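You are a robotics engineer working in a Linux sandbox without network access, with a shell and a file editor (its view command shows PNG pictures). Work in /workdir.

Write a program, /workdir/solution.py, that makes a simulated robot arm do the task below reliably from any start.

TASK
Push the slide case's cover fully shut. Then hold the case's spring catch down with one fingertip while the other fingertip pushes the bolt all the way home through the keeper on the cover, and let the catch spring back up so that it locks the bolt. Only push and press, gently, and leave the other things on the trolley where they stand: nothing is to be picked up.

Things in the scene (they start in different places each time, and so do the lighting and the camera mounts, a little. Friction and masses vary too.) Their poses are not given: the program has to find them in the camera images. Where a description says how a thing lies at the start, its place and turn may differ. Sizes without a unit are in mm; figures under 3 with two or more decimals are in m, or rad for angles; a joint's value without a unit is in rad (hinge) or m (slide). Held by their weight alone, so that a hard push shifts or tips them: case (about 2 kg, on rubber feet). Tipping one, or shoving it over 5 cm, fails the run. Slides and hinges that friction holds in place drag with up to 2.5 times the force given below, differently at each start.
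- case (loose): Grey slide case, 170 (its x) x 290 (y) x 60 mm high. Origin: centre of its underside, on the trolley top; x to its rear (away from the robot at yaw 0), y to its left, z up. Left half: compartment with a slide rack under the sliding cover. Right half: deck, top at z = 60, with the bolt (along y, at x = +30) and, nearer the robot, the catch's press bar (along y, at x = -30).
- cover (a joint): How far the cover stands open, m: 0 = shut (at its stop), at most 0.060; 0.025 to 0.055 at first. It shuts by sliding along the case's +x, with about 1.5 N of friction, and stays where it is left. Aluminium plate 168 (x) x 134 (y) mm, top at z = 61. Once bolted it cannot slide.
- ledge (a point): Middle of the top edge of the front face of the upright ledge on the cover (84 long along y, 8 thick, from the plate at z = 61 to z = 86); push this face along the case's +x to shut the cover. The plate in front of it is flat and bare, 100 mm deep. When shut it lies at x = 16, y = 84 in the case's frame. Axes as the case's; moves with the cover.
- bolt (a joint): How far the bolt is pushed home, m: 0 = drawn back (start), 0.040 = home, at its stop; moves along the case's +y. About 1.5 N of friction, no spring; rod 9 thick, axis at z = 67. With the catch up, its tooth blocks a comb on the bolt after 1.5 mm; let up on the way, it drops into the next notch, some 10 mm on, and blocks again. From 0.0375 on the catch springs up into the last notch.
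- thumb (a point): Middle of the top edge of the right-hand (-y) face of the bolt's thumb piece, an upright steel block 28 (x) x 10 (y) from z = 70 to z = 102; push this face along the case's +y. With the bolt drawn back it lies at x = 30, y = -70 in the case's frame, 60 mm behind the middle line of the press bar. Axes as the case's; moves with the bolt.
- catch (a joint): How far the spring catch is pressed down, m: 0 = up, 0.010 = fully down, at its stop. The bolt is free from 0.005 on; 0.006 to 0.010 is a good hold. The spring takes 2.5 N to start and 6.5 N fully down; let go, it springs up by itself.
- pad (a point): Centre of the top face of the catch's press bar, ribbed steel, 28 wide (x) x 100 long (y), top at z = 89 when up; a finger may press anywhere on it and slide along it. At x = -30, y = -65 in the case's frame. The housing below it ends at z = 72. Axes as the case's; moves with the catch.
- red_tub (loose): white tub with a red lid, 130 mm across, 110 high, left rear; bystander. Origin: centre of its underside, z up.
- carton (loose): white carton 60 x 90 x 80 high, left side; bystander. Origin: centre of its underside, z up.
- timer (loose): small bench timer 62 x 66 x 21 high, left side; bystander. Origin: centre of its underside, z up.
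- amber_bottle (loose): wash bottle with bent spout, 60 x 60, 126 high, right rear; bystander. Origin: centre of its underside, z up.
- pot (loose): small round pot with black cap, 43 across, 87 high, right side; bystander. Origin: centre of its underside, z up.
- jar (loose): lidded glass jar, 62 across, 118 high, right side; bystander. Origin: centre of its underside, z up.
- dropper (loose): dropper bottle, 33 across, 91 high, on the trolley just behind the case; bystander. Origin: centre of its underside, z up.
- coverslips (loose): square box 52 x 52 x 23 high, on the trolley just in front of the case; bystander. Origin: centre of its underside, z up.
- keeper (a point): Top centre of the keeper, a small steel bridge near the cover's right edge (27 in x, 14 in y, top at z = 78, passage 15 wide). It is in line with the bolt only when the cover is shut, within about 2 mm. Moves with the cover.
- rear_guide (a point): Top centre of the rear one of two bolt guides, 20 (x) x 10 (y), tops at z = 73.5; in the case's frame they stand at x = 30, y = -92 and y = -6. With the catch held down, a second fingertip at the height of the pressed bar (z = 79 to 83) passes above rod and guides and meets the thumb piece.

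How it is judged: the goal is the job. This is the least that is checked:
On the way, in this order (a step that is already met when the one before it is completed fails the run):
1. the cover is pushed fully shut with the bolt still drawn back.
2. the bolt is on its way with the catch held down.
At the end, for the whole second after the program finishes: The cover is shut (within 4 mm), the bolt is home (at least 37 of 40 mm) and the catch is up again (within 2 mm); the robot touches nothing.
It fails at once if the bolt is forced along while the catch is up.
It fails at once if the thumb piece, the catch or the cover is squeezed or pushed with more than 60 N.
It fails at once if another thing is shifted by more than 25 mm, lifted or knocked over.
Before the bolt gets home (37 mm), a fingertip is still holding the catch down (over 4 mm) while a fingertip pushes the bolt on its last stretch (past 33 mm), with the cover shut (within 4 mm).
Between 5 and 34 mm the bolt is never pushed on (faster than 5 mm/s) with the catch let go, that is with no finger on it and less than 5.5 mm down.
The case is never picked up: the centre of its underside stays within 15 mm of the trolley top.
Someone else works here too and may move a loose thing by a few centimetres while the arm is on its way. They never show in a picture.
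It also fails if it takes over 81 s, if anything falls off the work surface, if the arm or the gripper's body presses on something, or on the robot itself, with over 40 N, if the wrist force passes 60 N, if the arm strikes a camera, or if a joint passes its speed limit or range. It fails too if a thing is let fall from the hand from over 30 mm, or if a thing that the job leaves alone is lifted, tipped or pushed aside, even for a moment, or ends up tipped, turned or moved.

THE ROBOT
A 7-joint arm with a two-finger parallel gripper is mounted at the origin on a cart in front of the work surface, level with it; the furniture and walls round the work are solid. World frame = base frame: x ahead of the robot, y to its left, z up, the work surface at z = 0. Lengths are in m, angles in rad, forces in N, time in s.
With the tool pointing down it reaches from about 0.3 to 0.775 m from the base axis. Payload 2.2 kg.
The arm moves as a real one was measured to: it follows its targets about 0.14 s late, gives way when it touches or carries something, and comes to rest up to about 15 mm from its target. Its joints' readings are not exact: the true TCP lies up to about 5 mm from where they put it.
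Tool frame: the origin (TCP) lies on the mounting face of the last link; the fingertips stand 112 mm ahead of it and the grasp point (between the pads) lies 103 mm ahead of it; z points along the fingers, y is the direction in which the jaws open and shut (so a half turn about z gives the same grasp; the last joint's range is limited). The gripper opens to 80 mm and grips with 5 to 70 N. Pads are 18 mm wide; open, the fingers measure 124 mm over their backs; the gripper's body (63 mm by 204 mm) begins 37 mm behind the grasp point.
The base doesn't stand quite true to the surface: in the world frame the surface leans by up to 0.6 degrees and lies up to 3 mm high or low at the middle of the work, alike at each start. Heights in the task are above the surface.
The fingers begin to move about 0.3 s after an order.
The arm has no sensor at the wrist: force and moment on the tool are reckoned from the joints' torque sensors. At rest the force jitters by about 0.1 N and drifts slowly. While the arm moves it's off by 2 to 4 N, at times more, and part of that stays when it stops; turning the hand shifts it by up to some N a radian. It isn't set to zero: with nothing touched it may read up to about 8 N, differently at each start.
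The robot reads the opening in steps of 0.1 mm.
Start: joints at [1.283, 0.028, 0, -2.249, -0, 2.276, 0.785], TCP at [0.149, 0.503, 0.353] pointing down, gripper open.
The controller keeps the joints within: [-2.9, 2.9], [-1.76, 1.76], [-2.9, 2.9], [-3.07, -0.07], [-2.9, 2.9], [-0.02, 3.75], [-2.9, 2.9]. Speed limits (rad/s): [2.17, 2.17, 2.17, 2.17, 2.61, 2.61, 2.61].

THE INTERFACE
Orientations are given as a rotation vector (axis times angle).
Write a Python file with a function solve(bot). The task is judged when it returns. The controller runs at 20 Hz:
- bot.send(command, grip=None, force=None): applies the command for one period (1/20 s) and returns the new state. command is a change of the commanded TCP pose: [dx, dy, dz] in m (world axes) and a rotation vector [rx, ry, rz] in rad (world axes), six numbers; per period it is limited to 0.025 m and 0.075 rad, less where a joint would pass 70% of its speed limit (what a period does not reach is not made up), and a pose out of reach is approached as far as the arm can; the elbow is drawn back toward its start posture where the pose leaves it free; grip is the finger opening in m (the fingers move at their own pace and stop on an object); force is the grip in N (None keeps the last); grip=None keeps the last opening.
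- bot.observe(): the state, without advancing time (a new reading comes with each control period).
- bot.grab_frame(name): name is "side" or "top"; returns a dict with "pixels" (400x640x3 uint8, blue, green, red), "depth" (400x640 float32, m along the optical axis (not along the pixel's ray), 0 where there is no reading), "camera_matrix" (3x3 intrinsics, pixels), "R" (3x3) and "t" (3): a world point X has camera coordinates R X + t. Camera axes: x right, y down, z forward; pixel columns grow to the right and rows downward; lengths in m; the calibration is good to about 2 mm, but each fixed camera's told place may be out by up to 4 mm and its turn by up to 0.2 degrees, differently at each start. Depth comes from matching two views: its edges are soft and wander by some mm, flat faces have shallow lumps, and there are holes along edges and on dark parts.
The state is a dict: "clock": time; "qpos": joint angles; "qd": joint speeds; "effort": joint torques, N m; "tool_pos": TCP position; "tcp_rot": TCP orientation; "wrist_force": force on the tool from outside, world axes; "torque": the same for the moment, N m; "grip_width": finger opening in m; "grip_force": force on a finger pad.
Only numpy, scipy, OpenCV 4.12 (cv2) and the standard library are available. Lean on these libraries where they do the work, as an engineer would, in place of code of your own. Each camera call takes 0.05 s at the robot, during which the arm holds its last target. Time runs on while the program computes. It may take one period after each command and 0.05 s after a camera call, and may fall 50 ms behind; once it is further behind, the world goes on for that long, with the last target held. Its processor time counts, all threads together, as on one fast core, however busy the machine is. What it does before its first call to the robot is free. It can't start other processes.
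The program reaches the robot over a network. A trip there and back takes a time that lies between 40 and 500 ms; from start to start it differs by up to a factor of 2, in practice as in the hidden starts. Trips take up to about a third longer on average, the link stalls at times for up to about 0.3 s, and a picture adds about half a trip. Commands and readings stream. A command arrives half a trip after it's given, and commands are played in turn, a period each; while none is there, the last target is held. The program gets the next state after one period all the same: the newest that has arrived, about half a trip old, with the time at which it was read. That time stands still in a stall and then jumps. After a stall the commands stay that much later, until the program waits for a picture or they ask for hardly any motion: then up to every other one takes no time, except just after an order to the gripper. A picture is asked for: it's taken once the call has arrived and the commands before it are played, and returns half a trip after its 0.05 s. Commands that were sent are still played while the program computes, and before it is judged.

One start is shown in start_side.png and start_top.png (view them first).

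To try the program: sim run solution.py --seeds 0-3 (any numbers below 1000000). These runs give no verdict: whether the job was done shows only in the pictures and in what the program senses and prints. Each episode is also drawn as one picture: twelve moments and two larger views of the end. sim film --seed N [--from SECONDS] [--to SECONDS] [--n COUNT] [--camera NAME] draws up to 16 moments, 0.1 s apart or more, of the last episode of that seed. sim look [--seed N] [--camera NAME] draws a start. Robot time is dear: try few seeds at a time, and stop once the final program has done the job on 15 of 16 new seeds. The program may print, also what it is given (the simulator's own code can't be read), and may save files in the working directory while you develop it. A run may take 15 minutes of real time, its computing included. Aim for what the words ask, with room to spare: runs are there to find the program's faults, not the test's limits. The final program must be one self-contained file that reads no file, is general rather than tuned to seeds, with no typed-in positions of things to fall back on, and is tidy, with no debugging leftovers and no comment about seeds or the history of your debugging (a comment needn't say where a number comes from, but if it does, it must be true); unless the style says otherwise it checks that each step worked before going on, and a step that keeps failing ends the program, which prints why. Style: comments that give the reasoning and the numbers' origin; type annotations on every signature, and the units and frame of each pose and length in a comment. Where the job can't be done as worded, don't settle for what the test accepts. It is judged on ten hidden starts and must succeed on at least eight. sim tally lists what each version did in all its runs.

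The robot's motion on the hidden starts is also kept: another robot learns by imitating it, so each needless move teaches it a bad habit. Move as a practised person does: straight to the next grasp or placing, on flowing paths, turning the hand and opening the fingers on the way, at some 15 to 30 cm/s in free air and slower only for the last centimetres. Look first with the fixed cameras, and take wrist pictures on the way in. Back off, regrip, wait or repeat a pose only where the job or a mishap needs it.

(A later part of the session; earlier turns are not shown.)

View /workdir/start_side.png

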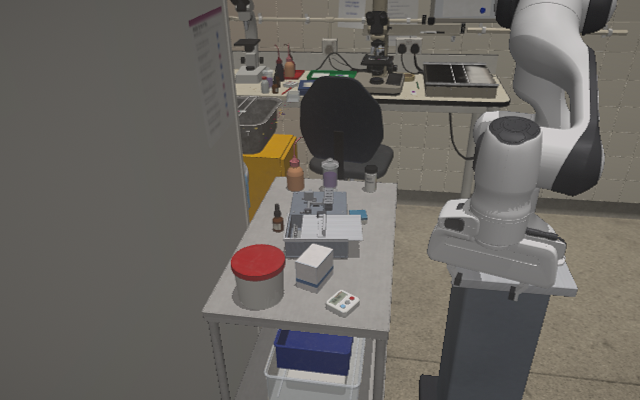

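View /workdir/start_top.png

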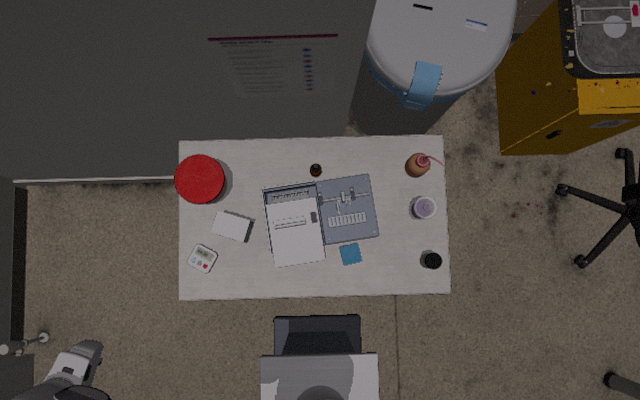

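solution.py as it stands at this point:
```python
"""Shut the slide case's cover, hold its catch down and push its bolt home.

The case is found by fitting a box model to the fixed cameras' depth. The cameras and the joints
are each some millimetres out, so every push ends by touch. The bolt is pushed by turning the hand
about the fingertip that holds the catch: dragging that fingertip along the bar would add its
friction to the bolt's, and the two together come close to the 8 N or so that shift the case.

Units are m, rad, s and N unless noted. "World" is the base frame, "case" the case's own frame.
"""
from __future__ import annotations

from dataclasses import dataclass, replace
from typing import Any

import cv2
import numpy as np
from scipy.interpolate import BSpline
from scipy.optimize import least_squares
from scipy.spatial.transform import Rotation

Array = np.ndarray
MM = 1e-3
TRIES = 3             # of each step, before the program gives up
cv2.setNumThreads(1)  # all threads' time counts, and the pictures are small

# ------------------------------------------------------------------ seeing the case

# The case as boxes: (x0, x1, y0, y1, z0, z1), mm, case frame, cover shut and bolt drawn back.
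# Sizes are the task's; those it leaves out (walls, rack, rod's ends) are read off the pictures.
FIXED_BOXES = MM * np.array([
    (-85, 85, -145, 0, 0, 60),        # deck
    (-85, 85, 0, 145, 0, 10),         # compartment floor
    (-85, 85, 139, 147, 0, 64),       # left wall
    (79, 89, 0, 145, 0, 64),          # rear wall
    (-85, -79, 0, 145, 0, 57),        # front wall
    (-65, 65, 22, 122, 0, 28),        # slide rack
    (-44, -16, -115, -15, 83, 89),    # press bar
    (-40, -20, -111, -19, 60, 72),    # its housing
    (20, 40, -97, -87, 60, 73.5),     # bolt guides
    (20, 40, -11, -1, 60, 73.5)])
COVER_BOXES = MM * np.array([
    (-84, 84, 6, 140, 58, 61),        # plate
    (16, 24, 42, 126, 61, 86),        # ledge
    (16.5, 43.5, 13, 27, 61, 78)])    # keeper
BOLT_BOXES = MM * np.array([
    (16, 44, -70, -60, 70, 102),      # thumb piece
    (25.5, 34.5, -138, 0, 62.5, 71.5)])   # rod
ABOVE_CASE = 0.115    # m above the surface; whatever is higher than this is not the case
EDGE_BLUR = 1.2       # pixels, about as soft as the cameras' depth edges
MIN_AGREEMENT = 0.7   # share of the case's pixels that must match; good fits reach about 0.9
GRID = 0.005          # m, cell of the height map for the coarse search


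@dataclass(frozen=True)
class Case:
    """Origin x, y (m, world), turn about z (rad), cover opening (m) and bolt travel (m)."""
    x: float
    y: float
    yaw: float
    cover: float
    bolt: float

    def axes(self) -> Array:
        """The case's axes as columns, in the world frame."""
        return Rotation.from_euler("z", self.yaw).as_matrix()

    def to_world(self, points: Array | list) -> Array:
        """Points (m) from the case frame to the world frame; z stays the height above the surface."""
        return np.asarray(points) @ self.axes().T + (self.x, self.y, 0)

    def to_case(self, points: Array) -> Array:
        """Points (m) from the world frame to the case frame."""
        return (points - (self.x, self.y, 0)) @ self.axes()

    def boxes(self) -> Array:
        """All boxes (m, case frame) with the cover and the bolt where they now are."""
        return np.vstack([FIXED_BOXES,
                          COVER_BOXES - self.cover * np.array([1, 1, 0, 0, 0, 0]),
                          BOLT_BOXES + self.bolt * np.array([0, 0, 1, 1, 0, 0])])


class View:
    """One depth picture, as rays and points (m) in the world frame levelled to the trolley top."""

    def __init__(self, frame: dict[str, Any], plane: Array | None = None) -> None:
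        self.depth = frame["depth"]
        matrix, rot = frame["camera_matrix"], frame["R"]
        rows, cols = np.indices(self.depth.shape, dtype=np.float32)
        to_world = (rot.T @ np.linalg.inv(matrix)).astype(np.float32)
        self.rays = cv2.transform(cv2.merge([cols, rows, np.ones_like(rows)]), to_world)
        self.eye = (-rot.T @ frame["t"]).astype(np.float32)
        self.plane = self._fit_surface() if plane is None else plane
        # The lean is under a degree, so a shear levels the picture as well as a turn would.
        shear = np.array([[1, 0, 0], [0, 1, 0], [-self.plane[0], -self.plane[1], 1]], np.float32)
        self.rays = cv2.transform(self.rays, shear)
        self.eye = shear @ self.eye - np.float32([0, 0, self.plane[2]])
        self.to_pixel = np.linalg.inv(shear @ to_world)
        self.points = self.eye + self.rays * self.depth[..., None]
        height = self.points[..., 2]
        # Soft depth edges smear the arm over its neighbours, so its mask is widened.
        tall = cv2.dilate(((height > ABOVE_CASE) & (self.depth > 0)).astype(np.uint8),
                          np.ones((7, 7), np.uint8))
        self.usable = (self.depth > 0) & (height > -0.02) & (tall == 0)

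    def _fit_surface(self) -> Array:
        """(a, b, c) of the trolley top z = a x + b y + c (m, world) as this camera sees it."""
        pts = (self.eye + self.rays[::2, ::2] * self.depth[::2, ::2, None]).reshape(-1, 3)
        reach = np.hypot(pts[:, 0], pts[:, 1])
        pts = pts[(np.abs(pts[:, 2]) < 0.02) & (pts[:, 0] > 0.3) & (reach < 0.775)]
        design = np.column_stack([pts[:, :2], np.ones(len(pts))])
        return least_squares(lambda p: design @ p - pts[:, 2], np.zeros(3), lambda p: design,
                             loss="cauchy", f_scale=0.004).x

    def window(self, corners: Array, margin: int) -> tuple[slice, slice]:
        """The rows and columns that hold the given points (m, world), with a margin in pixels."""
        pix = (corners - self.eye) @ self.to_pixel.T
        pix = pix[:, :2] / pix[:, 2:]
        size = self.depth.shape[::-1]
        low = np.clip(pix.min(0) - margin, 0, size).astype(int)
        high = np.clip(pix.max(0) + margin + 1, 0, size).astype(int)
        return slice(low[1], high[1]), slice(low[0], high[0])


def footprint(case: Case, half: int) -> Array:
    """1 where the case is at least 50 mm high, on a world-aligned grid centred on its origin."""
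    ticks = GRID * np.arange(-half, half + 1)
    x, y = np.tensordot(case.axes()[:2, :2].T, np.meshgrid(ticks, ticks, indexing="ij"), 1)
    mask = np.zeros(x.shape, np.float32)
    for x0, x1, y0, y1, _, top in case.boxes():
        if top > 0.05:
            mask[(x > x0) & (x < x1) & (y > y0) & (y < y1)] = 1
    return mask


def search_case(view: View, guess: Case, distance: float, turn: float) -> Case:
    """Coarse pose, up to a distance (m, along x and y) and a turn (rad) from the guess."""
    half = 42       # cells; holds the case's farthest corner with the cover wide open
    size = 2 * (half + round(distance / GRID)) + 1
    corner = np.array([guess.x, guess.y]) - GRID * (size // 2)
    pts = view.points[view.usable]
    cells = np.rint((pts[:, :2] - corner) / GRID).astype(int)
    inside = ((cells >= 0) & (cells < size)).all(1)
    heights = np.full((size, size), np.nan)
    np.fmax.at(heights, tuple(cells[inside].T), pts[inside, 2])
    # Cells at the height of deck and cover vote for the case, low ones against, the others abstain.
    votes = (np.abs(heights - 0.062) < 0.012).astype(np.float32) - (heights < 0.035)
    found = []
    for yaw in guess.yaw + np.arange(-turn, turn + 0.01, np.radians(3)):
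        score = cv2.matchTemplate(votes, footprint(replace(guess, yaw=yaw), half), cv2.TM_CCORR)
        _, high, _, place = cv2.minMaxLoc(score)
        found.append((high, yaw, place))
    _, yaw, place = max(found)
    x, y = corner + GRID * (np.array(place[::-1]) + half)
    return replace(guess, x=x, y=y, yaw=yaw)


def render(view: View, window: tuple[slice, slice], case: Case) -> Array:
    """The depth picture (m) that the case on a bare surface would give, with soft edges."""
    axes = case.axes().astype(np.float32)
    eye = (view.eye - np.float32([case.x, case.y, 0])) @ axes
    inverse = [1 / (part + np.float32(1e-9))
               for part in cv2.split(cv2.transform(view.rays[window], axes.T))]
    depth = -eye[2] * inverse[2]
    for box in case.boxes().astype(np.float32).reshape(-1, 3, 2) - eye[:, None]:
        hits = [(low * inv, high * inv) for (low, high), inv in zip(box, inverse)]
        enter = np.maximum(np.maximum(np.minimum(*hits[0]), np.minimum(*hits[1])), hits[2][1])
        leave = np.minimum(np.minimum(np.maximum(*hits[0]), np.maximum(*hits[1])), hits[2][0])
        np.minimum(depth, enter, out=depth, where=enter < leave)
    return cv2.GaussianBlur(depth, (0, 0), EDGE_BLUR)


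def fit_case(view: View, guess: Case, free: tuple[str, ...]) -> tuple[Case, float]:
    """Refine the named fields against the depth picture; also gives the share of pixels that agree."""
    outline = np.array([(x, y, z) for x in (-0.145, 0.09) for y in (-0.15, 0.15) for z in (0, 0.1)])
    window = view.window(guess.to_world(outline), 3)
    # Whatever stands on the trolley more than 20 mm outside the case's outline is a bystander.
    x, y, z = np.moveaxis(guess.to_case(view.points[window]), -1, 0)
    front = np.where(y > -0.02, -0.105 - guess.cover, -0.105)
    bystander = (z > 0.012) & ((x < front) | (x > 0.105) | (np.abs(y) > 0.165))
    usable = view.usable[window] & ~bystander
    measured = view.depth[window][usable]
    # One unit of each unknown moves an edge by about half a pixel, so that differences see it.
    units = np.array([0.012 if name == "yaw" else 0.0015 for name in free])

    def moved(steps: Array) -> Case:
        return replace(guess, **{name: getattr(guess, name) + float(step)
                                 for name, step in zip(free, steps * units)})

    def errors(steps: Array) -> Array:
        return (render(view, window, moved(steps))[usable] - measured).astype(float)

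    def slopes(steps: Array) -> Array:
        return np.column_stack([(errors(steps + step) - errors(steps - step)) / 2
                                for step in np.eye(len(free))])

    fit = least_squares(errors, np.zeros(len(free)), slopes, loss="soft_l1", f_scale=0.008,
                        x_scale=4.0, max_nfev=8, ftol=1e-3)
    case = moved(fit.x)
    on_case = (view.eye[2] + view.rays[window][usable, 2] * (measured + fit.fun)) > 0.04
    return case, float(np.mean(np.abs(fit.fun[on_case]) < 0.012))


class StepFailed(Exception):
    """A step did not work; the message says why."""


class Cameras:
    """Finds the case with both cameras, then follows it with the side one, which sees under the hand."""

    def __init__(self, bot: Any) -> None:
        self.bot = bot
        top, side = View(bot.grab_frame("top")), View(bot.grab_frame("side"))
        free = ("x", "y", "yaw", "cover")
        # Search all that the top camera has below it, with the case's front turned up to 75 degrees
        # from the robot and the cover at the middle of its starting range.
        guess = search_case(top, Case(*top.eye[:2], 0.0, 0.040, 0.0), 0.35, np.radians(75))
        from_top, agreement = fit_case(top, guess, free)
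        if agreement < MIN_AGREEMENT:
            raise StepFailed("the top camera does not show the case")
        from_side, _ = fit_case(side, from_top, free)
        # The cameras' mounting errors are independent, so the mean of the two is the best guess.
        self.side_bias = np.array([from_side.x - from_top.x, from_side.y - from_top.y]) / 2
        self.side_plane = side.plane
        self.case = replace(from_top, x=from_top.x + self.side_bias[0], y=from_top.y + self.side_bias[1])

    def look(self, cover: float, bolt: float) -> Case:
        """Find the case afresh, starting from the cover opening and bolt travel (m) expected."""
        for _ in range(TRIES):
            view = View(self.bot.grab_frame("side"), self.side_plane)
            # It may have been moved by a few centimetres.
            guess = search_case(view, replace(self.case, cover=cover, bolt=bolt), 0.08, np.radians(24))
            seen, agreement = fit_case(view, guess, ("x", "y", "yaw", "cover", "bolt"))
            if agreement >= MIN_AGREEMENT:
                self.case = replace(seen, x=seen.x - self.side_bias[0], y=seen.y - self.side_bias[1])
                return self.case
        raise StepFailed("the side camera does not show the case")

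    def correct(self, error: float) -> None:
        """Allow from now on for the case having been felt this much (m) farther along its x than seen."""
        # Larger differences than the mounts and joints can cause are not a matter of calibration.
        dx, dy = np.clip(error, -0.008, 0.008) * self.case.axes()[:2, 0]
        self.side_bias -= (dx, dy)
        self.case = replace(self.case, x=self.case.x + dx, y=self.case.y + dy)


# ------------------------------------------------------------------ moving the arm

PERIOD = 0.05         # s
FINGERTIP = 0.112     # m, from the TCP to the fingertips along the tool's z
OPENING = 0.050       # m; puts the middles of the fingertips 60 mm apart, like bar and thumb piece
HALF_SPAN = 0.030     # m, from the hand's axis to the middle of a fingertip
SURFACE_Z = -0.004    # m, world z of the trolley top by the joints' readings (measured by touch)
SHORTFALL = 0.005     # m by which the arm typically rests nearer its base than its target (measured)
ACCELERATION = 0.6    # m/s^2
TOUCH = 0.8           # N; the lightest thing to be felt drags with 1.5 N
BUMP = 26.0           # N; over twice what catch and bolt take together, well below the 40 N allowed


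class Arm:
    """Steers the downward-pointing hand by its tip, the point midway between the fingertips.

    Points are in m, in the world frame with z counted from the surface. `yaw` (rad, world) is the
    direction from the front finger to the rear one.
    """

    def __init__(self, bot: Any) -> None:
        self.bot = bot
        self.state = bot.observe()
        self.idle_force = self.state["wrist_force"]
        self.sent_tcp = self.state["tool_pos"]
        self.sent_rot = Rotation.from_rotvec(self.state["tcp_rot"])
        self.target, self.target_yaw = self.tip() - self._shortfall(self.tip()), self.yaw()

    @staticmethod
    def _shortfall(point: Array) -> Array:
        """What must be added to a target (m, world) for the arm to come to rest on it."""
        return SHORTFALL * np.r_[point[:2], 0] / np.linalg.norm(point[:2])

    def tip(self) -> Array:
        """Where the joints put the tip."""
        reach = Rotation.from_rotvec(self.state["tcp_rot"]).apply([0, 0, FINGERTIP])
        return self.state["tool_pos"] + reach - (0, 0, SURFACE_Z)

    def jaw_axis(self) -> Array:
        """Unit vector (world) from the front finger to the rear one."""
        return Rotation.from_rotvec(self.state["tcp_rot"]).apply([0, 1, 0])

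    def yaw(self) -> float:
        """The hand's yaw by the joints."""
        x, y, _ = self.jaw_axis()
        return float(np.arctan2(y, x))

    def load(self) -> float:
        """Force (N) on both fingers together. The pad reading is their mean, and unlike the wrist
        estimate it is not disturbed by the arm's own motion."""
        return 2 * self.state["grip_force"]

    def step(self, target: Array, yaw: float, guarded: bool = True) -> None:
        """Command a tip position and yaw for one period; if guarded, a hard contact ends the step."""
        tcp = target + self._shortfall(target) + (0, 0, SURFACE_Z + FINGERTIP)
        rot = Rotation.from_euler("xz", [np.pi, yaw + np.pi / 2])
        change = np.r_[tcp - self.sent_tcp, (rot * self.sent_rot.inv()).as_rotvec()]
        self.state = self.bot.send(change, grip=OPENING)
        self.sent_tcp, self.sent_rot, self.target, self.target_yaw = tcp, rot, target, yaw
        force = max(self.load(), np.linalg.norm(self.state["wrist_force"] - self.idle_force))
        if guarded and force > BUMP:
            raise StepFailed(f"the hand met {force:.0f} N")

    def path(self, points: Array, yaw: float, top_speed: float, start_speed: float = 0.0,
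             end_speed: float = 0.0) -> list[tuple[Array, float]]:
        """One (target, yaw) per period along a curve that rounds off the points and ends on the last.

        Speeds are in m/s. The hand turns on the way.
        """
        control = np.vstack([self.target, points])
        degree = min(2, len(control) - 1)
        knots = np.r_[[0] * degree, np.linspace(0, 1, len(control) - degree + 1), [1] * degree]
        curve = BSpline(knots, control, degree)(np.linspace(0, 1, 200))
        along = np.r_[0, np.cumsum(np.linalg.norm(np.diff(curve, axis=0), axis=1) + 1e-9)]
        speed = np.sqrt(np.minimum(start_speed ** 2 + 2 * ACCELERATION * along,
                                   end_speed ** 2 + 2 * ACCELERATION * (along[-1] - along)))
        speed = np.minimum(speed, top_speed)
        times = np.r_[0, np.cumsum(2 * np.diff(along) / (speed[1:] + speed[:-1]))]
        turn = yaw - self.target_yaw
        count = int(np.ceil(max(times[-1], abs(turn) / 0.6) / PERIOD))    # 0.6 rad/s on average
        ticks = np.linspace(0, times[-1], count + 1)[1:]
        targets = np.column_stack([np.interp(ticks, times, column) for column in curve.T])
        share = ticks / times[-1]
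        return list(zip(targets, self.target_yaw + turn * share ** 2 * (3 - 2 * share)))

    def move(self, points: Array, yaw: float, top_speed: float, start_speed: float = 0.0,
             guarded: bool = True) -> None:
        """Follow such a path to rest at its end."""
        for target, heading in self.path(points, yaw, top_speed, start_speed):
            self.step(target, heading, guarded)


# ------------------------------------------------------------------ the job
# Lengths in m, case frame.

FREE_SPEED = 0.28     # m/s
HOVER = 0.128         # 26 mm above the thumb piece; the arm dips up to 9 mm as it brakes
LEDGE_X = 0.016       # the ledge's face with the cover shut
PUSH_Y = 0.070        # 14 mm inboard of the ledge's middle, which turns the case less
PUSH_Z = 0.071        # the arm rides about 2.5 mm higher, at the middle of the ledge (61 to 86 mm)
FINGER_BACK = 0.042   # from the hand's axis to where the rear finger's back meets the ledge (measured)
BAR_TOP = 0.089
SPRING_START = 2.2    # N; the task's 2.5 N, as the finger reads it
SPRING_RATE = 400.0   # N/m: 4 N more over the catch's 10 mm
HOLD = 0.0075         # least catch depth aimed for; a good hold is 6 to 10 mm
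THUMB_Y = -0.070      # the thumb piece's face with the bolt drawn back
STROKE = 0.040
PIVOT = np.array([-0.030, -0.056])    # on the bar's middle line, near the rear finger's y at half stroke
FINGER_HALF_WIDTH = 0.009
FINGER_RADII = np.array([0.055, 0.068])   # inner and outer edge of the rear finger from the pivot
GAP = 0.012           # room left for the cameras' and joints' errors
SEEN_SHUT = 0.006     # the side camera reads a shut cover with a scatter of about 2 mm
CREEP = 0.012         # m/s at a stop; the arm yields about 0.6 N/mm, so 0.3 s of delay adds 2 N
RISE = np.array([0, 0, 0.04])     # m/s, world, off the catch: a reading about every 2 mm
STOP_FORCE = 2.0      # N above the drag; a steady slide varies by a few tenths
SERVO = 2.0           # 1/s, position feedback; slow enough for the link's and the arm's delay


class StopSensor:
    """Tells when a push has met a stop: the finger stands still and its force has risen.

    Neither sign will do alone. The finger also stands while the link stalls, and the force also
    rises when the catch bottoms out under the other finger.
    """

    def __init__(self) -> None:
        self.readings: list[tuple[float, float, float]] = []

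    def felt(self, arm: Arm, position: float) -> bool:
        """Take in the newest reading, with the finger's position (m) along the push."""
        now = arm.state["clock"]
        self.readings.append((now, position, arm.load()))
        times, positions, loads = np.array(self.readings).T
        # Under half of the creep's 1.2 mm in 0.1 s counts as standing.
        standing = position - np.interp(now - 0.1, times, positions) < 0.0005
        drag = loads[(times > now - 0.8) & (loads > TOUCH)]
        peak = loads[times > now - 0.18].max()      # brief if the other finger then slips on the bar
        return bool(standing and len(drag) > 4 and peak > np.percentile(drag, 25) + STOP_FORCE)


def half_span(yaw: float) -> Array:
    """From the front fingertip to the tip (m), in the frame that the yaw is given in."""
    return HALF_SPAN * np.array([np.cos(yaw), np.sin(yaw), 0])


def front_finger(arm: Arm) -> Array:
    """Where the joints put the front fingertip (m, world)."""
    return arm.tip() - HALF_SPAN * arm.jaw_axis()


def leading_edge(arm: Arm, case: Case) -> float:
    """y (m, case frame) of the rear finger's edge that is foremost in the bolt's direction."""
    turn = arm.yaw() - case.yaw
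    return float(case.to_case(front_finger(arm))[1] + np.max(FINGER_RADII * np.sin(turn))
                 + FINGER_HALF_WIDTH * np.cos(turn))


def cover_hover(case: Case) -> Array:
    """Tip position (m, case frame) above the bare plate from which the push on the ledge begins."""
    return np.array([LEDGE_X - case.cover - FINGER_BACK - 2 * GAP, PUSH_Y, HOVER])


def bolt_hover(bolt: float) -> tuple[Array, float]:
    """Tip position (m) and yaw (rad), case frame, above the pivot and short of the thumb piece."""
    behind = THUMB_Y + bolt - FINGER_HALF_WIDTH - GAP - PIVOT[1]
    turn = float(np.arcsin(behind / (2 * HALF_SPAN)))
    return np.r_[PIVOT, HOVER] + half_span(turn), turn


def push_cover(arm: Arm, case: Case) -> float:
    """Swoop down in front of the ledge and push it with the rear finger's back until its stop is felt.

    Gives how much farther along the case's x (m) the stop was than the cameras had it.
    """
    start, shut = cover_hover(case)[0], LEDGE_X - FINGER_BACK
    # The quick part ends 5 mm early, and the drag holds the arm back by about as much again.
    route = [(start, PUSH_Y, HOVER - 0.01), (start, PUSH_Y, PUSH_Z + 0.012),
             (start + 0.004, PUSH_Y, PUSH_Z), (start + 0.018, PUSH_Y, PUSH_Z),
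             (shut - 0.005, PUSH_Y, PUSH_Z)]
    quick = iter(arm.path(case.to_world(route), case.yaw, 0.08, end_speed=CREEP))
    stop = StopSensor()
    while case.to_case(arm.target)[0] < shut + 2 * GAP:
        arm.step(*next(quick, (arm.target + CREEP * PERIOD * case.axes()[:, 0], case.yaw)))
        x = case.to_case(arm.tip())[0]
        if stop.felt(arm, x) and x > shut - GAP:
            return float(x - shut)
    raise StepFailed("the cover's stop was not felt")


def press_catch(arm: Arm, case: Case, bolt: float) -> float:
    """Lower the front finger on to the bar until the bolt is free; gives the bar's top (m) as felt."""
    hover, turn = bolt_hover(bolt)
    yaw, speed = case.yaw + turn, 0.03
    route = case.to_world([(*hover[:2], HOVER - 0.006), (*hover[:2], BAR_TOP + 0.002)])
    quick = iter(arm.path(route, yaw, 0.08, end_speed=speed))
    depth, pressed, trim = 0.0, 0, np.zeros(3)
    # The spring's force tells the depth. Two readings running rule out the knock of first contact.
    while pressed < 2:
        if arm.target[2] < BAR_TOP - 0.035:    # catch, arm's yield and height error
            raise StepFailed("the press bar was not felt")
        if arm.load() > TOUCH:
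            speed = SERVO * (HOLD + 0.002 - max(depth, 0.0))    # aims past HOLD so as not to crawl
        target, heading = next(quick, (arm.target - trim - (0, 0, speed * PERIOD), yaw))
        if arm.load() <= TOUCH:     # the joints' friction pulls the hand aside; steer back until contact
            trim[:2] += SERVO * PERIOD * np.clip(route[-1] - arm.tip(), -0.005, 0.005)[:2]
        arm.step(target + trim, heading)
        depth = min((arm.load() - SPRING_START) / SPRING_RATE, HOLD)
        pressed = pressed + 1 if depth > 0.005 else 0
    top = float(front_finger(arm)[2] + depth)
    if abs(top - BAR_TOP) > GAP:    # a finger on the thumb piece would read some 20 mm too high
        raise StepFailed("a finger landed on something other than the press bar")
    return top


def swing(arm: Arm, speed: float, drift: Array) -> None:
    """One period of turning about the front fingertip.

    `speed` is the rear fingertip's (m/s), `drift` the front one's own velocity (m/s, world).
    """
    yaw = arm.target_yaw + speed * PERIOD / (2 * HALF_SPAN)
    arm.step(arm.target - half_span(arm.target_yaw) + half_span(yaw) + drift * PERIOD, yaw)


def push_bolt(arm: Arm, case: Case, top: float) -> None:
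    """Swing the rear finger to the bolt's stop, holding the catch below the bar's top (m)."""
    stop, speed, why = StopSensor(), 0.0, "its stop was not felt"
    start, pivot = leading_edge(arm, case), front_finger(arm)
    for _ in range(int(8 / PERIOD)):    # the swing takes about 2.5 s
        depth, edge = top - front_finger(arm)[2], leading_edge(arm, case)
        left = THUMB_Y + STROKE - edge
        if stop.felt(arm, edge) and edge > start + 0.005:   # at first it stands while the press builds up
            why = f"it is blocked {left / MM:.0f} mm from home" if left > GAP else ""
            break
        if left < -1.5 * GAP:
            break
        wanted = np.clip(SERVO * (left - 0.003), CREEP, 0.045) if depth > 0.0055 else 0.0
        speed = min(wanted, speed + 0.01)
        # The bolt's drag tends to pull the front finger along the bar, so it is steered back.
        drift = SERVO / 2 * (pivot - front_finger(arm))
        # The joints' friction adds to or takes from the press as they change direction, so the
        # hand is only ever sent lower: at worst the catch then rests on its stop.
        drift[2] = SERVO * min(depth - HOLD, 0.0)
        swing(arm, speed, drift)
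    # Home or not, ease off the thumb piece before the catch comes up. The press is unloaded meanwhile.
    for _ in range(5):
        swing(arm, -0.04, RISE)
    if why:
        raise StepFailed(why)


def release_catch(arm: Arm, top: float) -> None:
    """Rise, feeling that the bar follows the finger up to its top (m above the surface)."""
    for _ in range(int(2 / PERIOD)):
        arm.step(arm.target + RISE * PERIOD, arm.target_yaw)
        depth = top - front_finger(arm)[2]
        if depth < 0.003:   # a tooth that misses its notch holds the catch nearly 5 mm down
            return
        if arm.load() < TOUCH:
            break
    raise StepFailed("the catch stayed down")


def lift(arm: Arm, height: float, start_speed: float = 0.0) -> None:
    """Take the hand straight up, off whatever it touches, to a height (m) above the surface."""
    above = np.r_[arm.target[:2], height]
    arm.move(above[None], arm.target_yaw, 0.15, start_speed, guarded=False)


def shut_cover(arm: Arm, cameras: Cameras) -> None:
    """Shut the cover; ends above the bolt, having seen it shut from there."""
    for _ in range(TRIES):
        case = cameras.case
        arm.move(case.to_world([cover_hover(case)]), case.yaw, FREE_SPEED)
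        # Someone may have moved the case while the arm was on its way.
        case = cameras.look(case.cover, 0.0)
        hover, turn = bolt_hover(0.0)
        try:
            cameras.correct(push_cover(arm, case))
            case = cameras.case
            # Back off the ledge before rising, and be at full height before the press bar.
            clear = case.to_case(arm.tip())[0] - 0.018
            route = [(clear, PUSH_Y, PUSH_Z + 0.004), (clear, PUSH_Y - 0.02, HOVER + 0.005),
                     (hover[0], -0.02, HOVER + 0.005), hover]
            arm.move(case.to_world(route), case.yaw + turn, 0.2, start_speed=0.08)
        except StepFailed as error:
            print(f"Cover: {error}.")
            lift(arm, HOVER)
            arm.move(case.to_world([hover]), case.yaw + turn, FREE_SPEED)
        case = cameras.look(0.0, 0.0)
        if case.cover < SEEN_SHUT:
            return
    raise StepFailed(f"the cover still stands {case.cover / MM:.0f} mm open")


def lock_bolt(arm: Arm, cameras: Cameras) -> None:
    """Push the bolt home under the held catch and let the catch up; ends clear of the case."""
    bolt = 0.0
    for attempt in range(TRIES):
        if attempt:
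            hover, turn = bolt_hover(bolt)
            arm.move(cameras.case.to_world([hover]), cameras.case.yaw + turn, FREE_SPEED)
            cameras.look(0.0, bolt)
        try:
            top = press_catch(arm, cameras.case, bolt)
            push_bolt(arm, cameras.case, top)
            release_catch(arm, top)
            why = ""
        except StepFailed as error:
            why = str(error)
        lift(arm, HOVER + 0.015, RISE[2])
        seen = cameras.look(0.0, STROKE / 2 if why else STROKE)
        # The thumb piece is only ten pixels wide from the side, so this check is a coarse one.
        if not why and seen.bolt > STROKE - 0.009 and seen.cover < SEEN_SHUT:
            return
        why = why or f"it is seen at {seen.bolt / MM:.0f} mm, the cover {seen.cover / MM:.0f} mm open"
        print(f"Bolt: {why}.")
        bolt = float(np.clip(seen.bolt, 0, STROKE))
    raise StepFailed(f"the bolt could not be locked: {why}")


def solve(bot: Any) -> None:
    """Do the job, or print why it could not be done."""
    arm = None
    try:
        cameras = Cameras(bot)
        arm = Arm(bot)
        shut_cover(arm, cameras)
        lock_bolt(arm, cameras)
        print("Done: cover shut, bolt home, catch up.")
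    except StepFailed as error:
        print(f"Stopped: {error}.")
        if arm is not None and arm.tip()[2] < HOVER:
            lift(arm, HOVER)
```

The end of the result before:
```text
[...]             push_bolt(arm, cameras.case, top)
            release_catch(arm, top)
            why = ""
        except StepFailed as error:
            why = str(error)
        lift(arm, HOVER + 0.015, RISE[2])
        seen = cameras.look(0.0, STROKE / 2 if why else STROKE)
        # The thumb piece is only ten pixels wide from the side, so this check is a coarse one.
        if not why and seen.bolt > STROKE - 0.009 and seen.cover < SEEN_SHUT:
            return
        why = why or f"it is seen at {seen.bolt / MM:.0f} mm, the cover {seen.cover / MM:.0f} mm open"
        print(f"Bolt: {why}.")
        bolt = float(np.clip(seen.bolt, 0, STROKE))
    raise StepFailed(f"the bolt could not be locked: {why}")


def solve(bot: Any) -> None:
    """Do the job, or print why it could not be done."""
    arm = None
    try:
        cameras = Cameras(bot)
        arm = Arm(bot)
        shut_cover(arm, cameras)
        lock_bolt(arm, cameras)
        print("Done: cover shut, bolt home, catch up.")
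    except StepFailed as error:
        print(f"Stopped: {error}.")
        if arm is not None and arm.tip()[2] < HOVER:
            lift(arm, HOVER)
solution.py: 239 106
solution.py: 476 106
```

```bash
cd /workdir; python3 - <<'E'
s=open("solution.py").read()
def rep(a,b):
    global s
    assert a in s,a
    s=s.replace(a,b)
rep("are read off the pictures","are estimates from the pictures")
rep("    for box in case.boxes().astype","    # A ray meets a box if it has entered all three of its slabs before it leaves one; rays run downward.\n    for box in case.boxes().astype")
rep("FINGER_HALF_WIDTH = 0.009\n","FINGER_HALF_WIDTH = 0.009             # the pads are 18 mm wide\n")
rep("# inner and outer edge of the rear finger from the pivot","# rear finger's inner and outer edge from the pivot, roughly")
rep("BAR_TOP = 0.089\n","BAR_TOP = 0.089       # with the catch up\n")
rep("STROKE = 0.040\n","STROKE = 0.040        # from there to the bolt's stop\n")
rep('"""Where the joints put the tip."""','"""Where the joints put the tip (m, world)."""')
rep('''"""The hand's yaw by the joints."""''','''"""The hand's yaw (rad, world) by the joints."""''')
rep("self.case = replace(from_top, x=from_top.x + self.side_bias[0], y=from_top.y + self.side_bias[1])","self.case = replace(from_top, x=(from_top.x + from_side.x) / 2, y=(from_top.y + from_side.y) / 2)")
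rep("        self.side_bias = np.array","        # side_bias (m, world x and y) is how far the side camera's reading lies from that.\n        self.side_bias = np.array")
rep("        if stop.felt(arm, edge) and edge > start + 0.005:   # at first it stands while the press builds up","        # At first the finger stands while the press builds up, which is no stop.\n        if stop.felt(arm, edge) and edge > start + 0.005:")
rep("def swing(","def swing(")
open("solution.py","w").write(s)
E
sim run solution.py --seeds 100-107 | grep -v printed
```

```text
seed 100: ran (14.04 s, 0.41 s of it while the program computed)
  peaks (forces smoothed over 0.04 s; joint_speed as a share of its limit): {'wrist_N': 6.5, 'joint_speed': 0.24}
    Done: cover shut, bolt home, catch up.
seed 101: ran (14.17 s, 0.14 s of it while the program computed)
  peaks (forces smoothed over 0.04 s; joint_speed as a share of its limit): {'wrist_N': 17.1, 'joint_speed': 0.34}
    Done: cover shut, bolt home, catch up.
seed 102: ran (14.23 s, 0.07 s of it while the program computed)
  peaks (forces smoothed over 0.04 s; joint_speed as a share of its limit): {'wrist_N': 13.85, 'joint_speed': 0.38}
    Done: cover shut, bolt home, catch up.
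seed 103: ran (14.27 s, 0.1 s of it while the program computed)
  peaks (forces smoothed over 0.04 s; joint_speed as a share of its limit): {'wrist_N': 15.0, 'joint_speed': 0.42}
    Done: cover shut, bolt home, catch up.
seed 104: ran (14.12 s, 0.1 s of it while the program computed)
  peaks (forces smoothed over 0.04 s; joint_speed as a share of its limit): {'wrist_N': 8.85, 'joint_speed': 0.29}
    Done: cover shut, bolt home, catch up.
seed 105: ran (13.65 s, 0.05 s of it while the program computed)
  peaks (forces smoothed over 0.04 s; joint_speed as a share of its limit): {'wrist_N': 7.93, 'joint_speed': 0.4}
    Done: cover shut, bolt home, catch up.
seed 106: ran (14.59 s, 0.26 s of it while the program computed)
  peaks (forces smoothed over 0.04 s; joint_speed as a share of its limit): {'wrist_N': 5.96, 'joint_speed': 0.28}
    Done: cover shut, bolt home, catch up.
seed 107: ran (13.98 s)
  peaks (forces smoothed over 0.04 s; joint_speed as a share of its limit): {'wrist_N': 10.96, 'joint_speed': 0.36}
    Done: cover shut, bolt home, catch up.
seed 100 drawn, picture: /workdir/pics/film_48_100.png
seed 101 drawn, picture: /workdir/pics/film_48_101.png
seed 102 drawn, picture: /workdir/pics/film_48_102.png
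seed 103 drawn, picture: /workdir/pics/film_48_103.png
seed 104 drawn, picture: /workdir/pics/film_48_104.png
seed 105 drawn, picture: /workdir/pics/film_48_105.png
seed 106 drawn, picture: /workdir/pics/film_48_106.png
seed 107 drawn, picture: /workdir/pics/film_48_107.png
8 run
```

```bash
cd /workdir; sim run solution.py --seeds 108-115 | grep -v "printed\|drawn"; python3 - <<'E'
import cv2,glob,numpy as np
ims=[]
for s in range(100,116):
    im=cv2.imread(glob.glob(f"pics/film_*_{s}.png")[0])
    t=cv2.resize(im[675+110:675+310,200:400],None,fx=1.2,fy=1.2,interpolation=cv2.INTER_CUBIC)
    d=cv2.resize(im[675+165:675+305,600+230:600+370],(240,240),interpolation=cv2.INTER_CUBIC)
    x=cv2.resize(np.hstack([t,d]),None,fx=1,fy=1);cv2.putText(x,str(s),(3,15),0,.5,(0,255,0));ims.append(x)
cv2.imwrite("a.png",np.vstack([np.hstack(ims[i:i+4]) for i in range(0,16,4)]))
E
sim tally | tail -8
```

View /workdir/a.png

```text
seed 108: ran (13.87 s)
  peaks (forces smoothed over 0.04 s; joint_speed as a share of its limit): {'wrist_N': 12.8, 'joint_speed': 0.33}
    Done: cover shut, bolt home, catch up.
seed 109: ran (14.46 s, 0.13 s of it while the program computed)
  peaks (forces smoothed over 0.04 s; joint_speed as a share of its limit): {'wrist_N': 8.88, 'joint_speed': 0.3}
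    Done: cover shut, bolt home, catch up.
seed 110: ran (14.37 s, 0.18 s of it while the program computed)
  peaks (forces smoothed over 0.04 s; joint_speed as a share of its limit): {'wrist_N': 9.33, 'joint_speed': 0.3}
    Done: cover shut, bolt home, catch up.
seed 111: ran (14.09 s, 0.07 s of it while the program computed)
  peaks (forces smoothed over 0.04 s; joint_speed as a share of its limit): {'wrist_N': 7.85, 'joint_speed': 0.36}
    Done: cover shut, bolt home, catch up.
seed 112: ran (14.02 s, 0.08 s of it while the program computed)
  peaks (forces smoothed over 0.04 s; joint_speed as a share of its limit): {'wrist_N': 6.99, 'joint_speed': 0.29}
    Done: cover shut, bolt home, catch up.
seed 113: ran (13.6 s, 0.08 s of it while the program computed)
  peaks (forces smoothed over 0.04 s; joint_speed as a share of its limit): {'wrist_N': 14.3, 'joint_speed': 0.35}
    Done: cover shut, bolt home, catch up.
seed 114: ran (14.47 s, 0.15 s of it while the program computed)
  peaks (forces smoothed over 0.04 s; joint_speed as a share of its limit): {'wrist_N': 7.42, 'joint_speed': 0.33}
    Done: cover shut, bolt home, catch up.
seed 115: ran (14.8 s, 0.07 s of it while the program computed)
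  peaks (forces smoothed over 0.04 s; joint_speed as a share of its limit): {'wrist_N': 14.27, 'joint_speed': 0.4}
    Done: cover shut, bolt home, catch up.
8 run
version 5, dev.py: 6 runs, on seeds 3-8; peak wrist force 16 N, highest fall 0 mm, largest shift of a thing to be left alone 0 mm
version 6, dev.py: 1 runs, on seeds 8; peak wrist force 1 N, highest fall 0 mm, largest shift of a thing to be left alone 0 mm
version 7, dev.py: 7 runs, on seeds 8-14; peak wrist force 16 N, highest fall 0 mm, largest shift of a thing to be left alone 0 mm
version 8, dev.py: 8 runs, on seeds 15-22; peak wrist force 18 N, highest fall 0 mm, largest shift of a thing to be left alone 0 mm
version 9, dev.py: 6 runs, on seeds 20,23-27; peak wrist force 11 N, highest fall 0 mm, largest shift of a thing to be left alone 0 mm
version 10, dev1.py: 1 runs, on seeds 25; peak wrist force 10 N, highest fall 0 mm, largest shift of a thing to be left alone 0 mm
version 11, dev2.py: 1 runs, on seeds 25; peak wrist force 31 N, highest fall 0 mm, largest shift of a thing to be left alone 0 mm
version 12, solution.py as it stands: 16 runs, on seeds 100-115; peak wrist force 17 N, highest fall 0 mm, largest shift of a thing to be left alone 0 mm
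```

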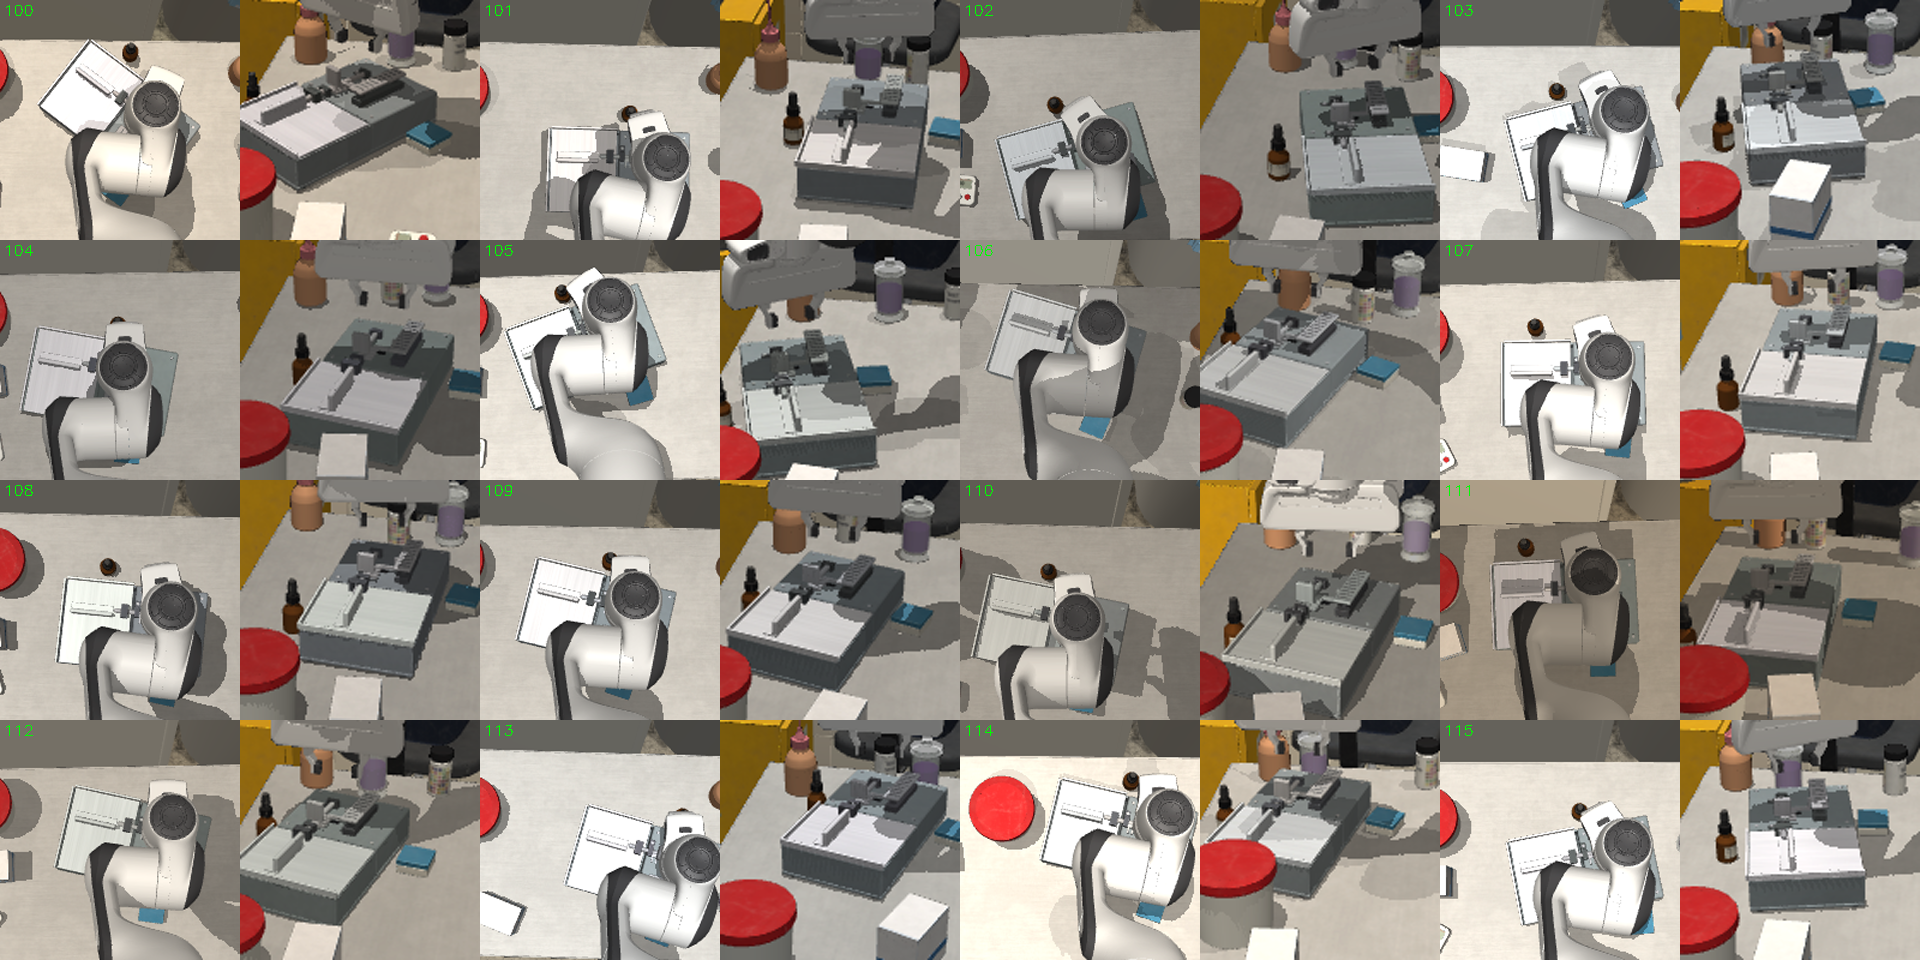

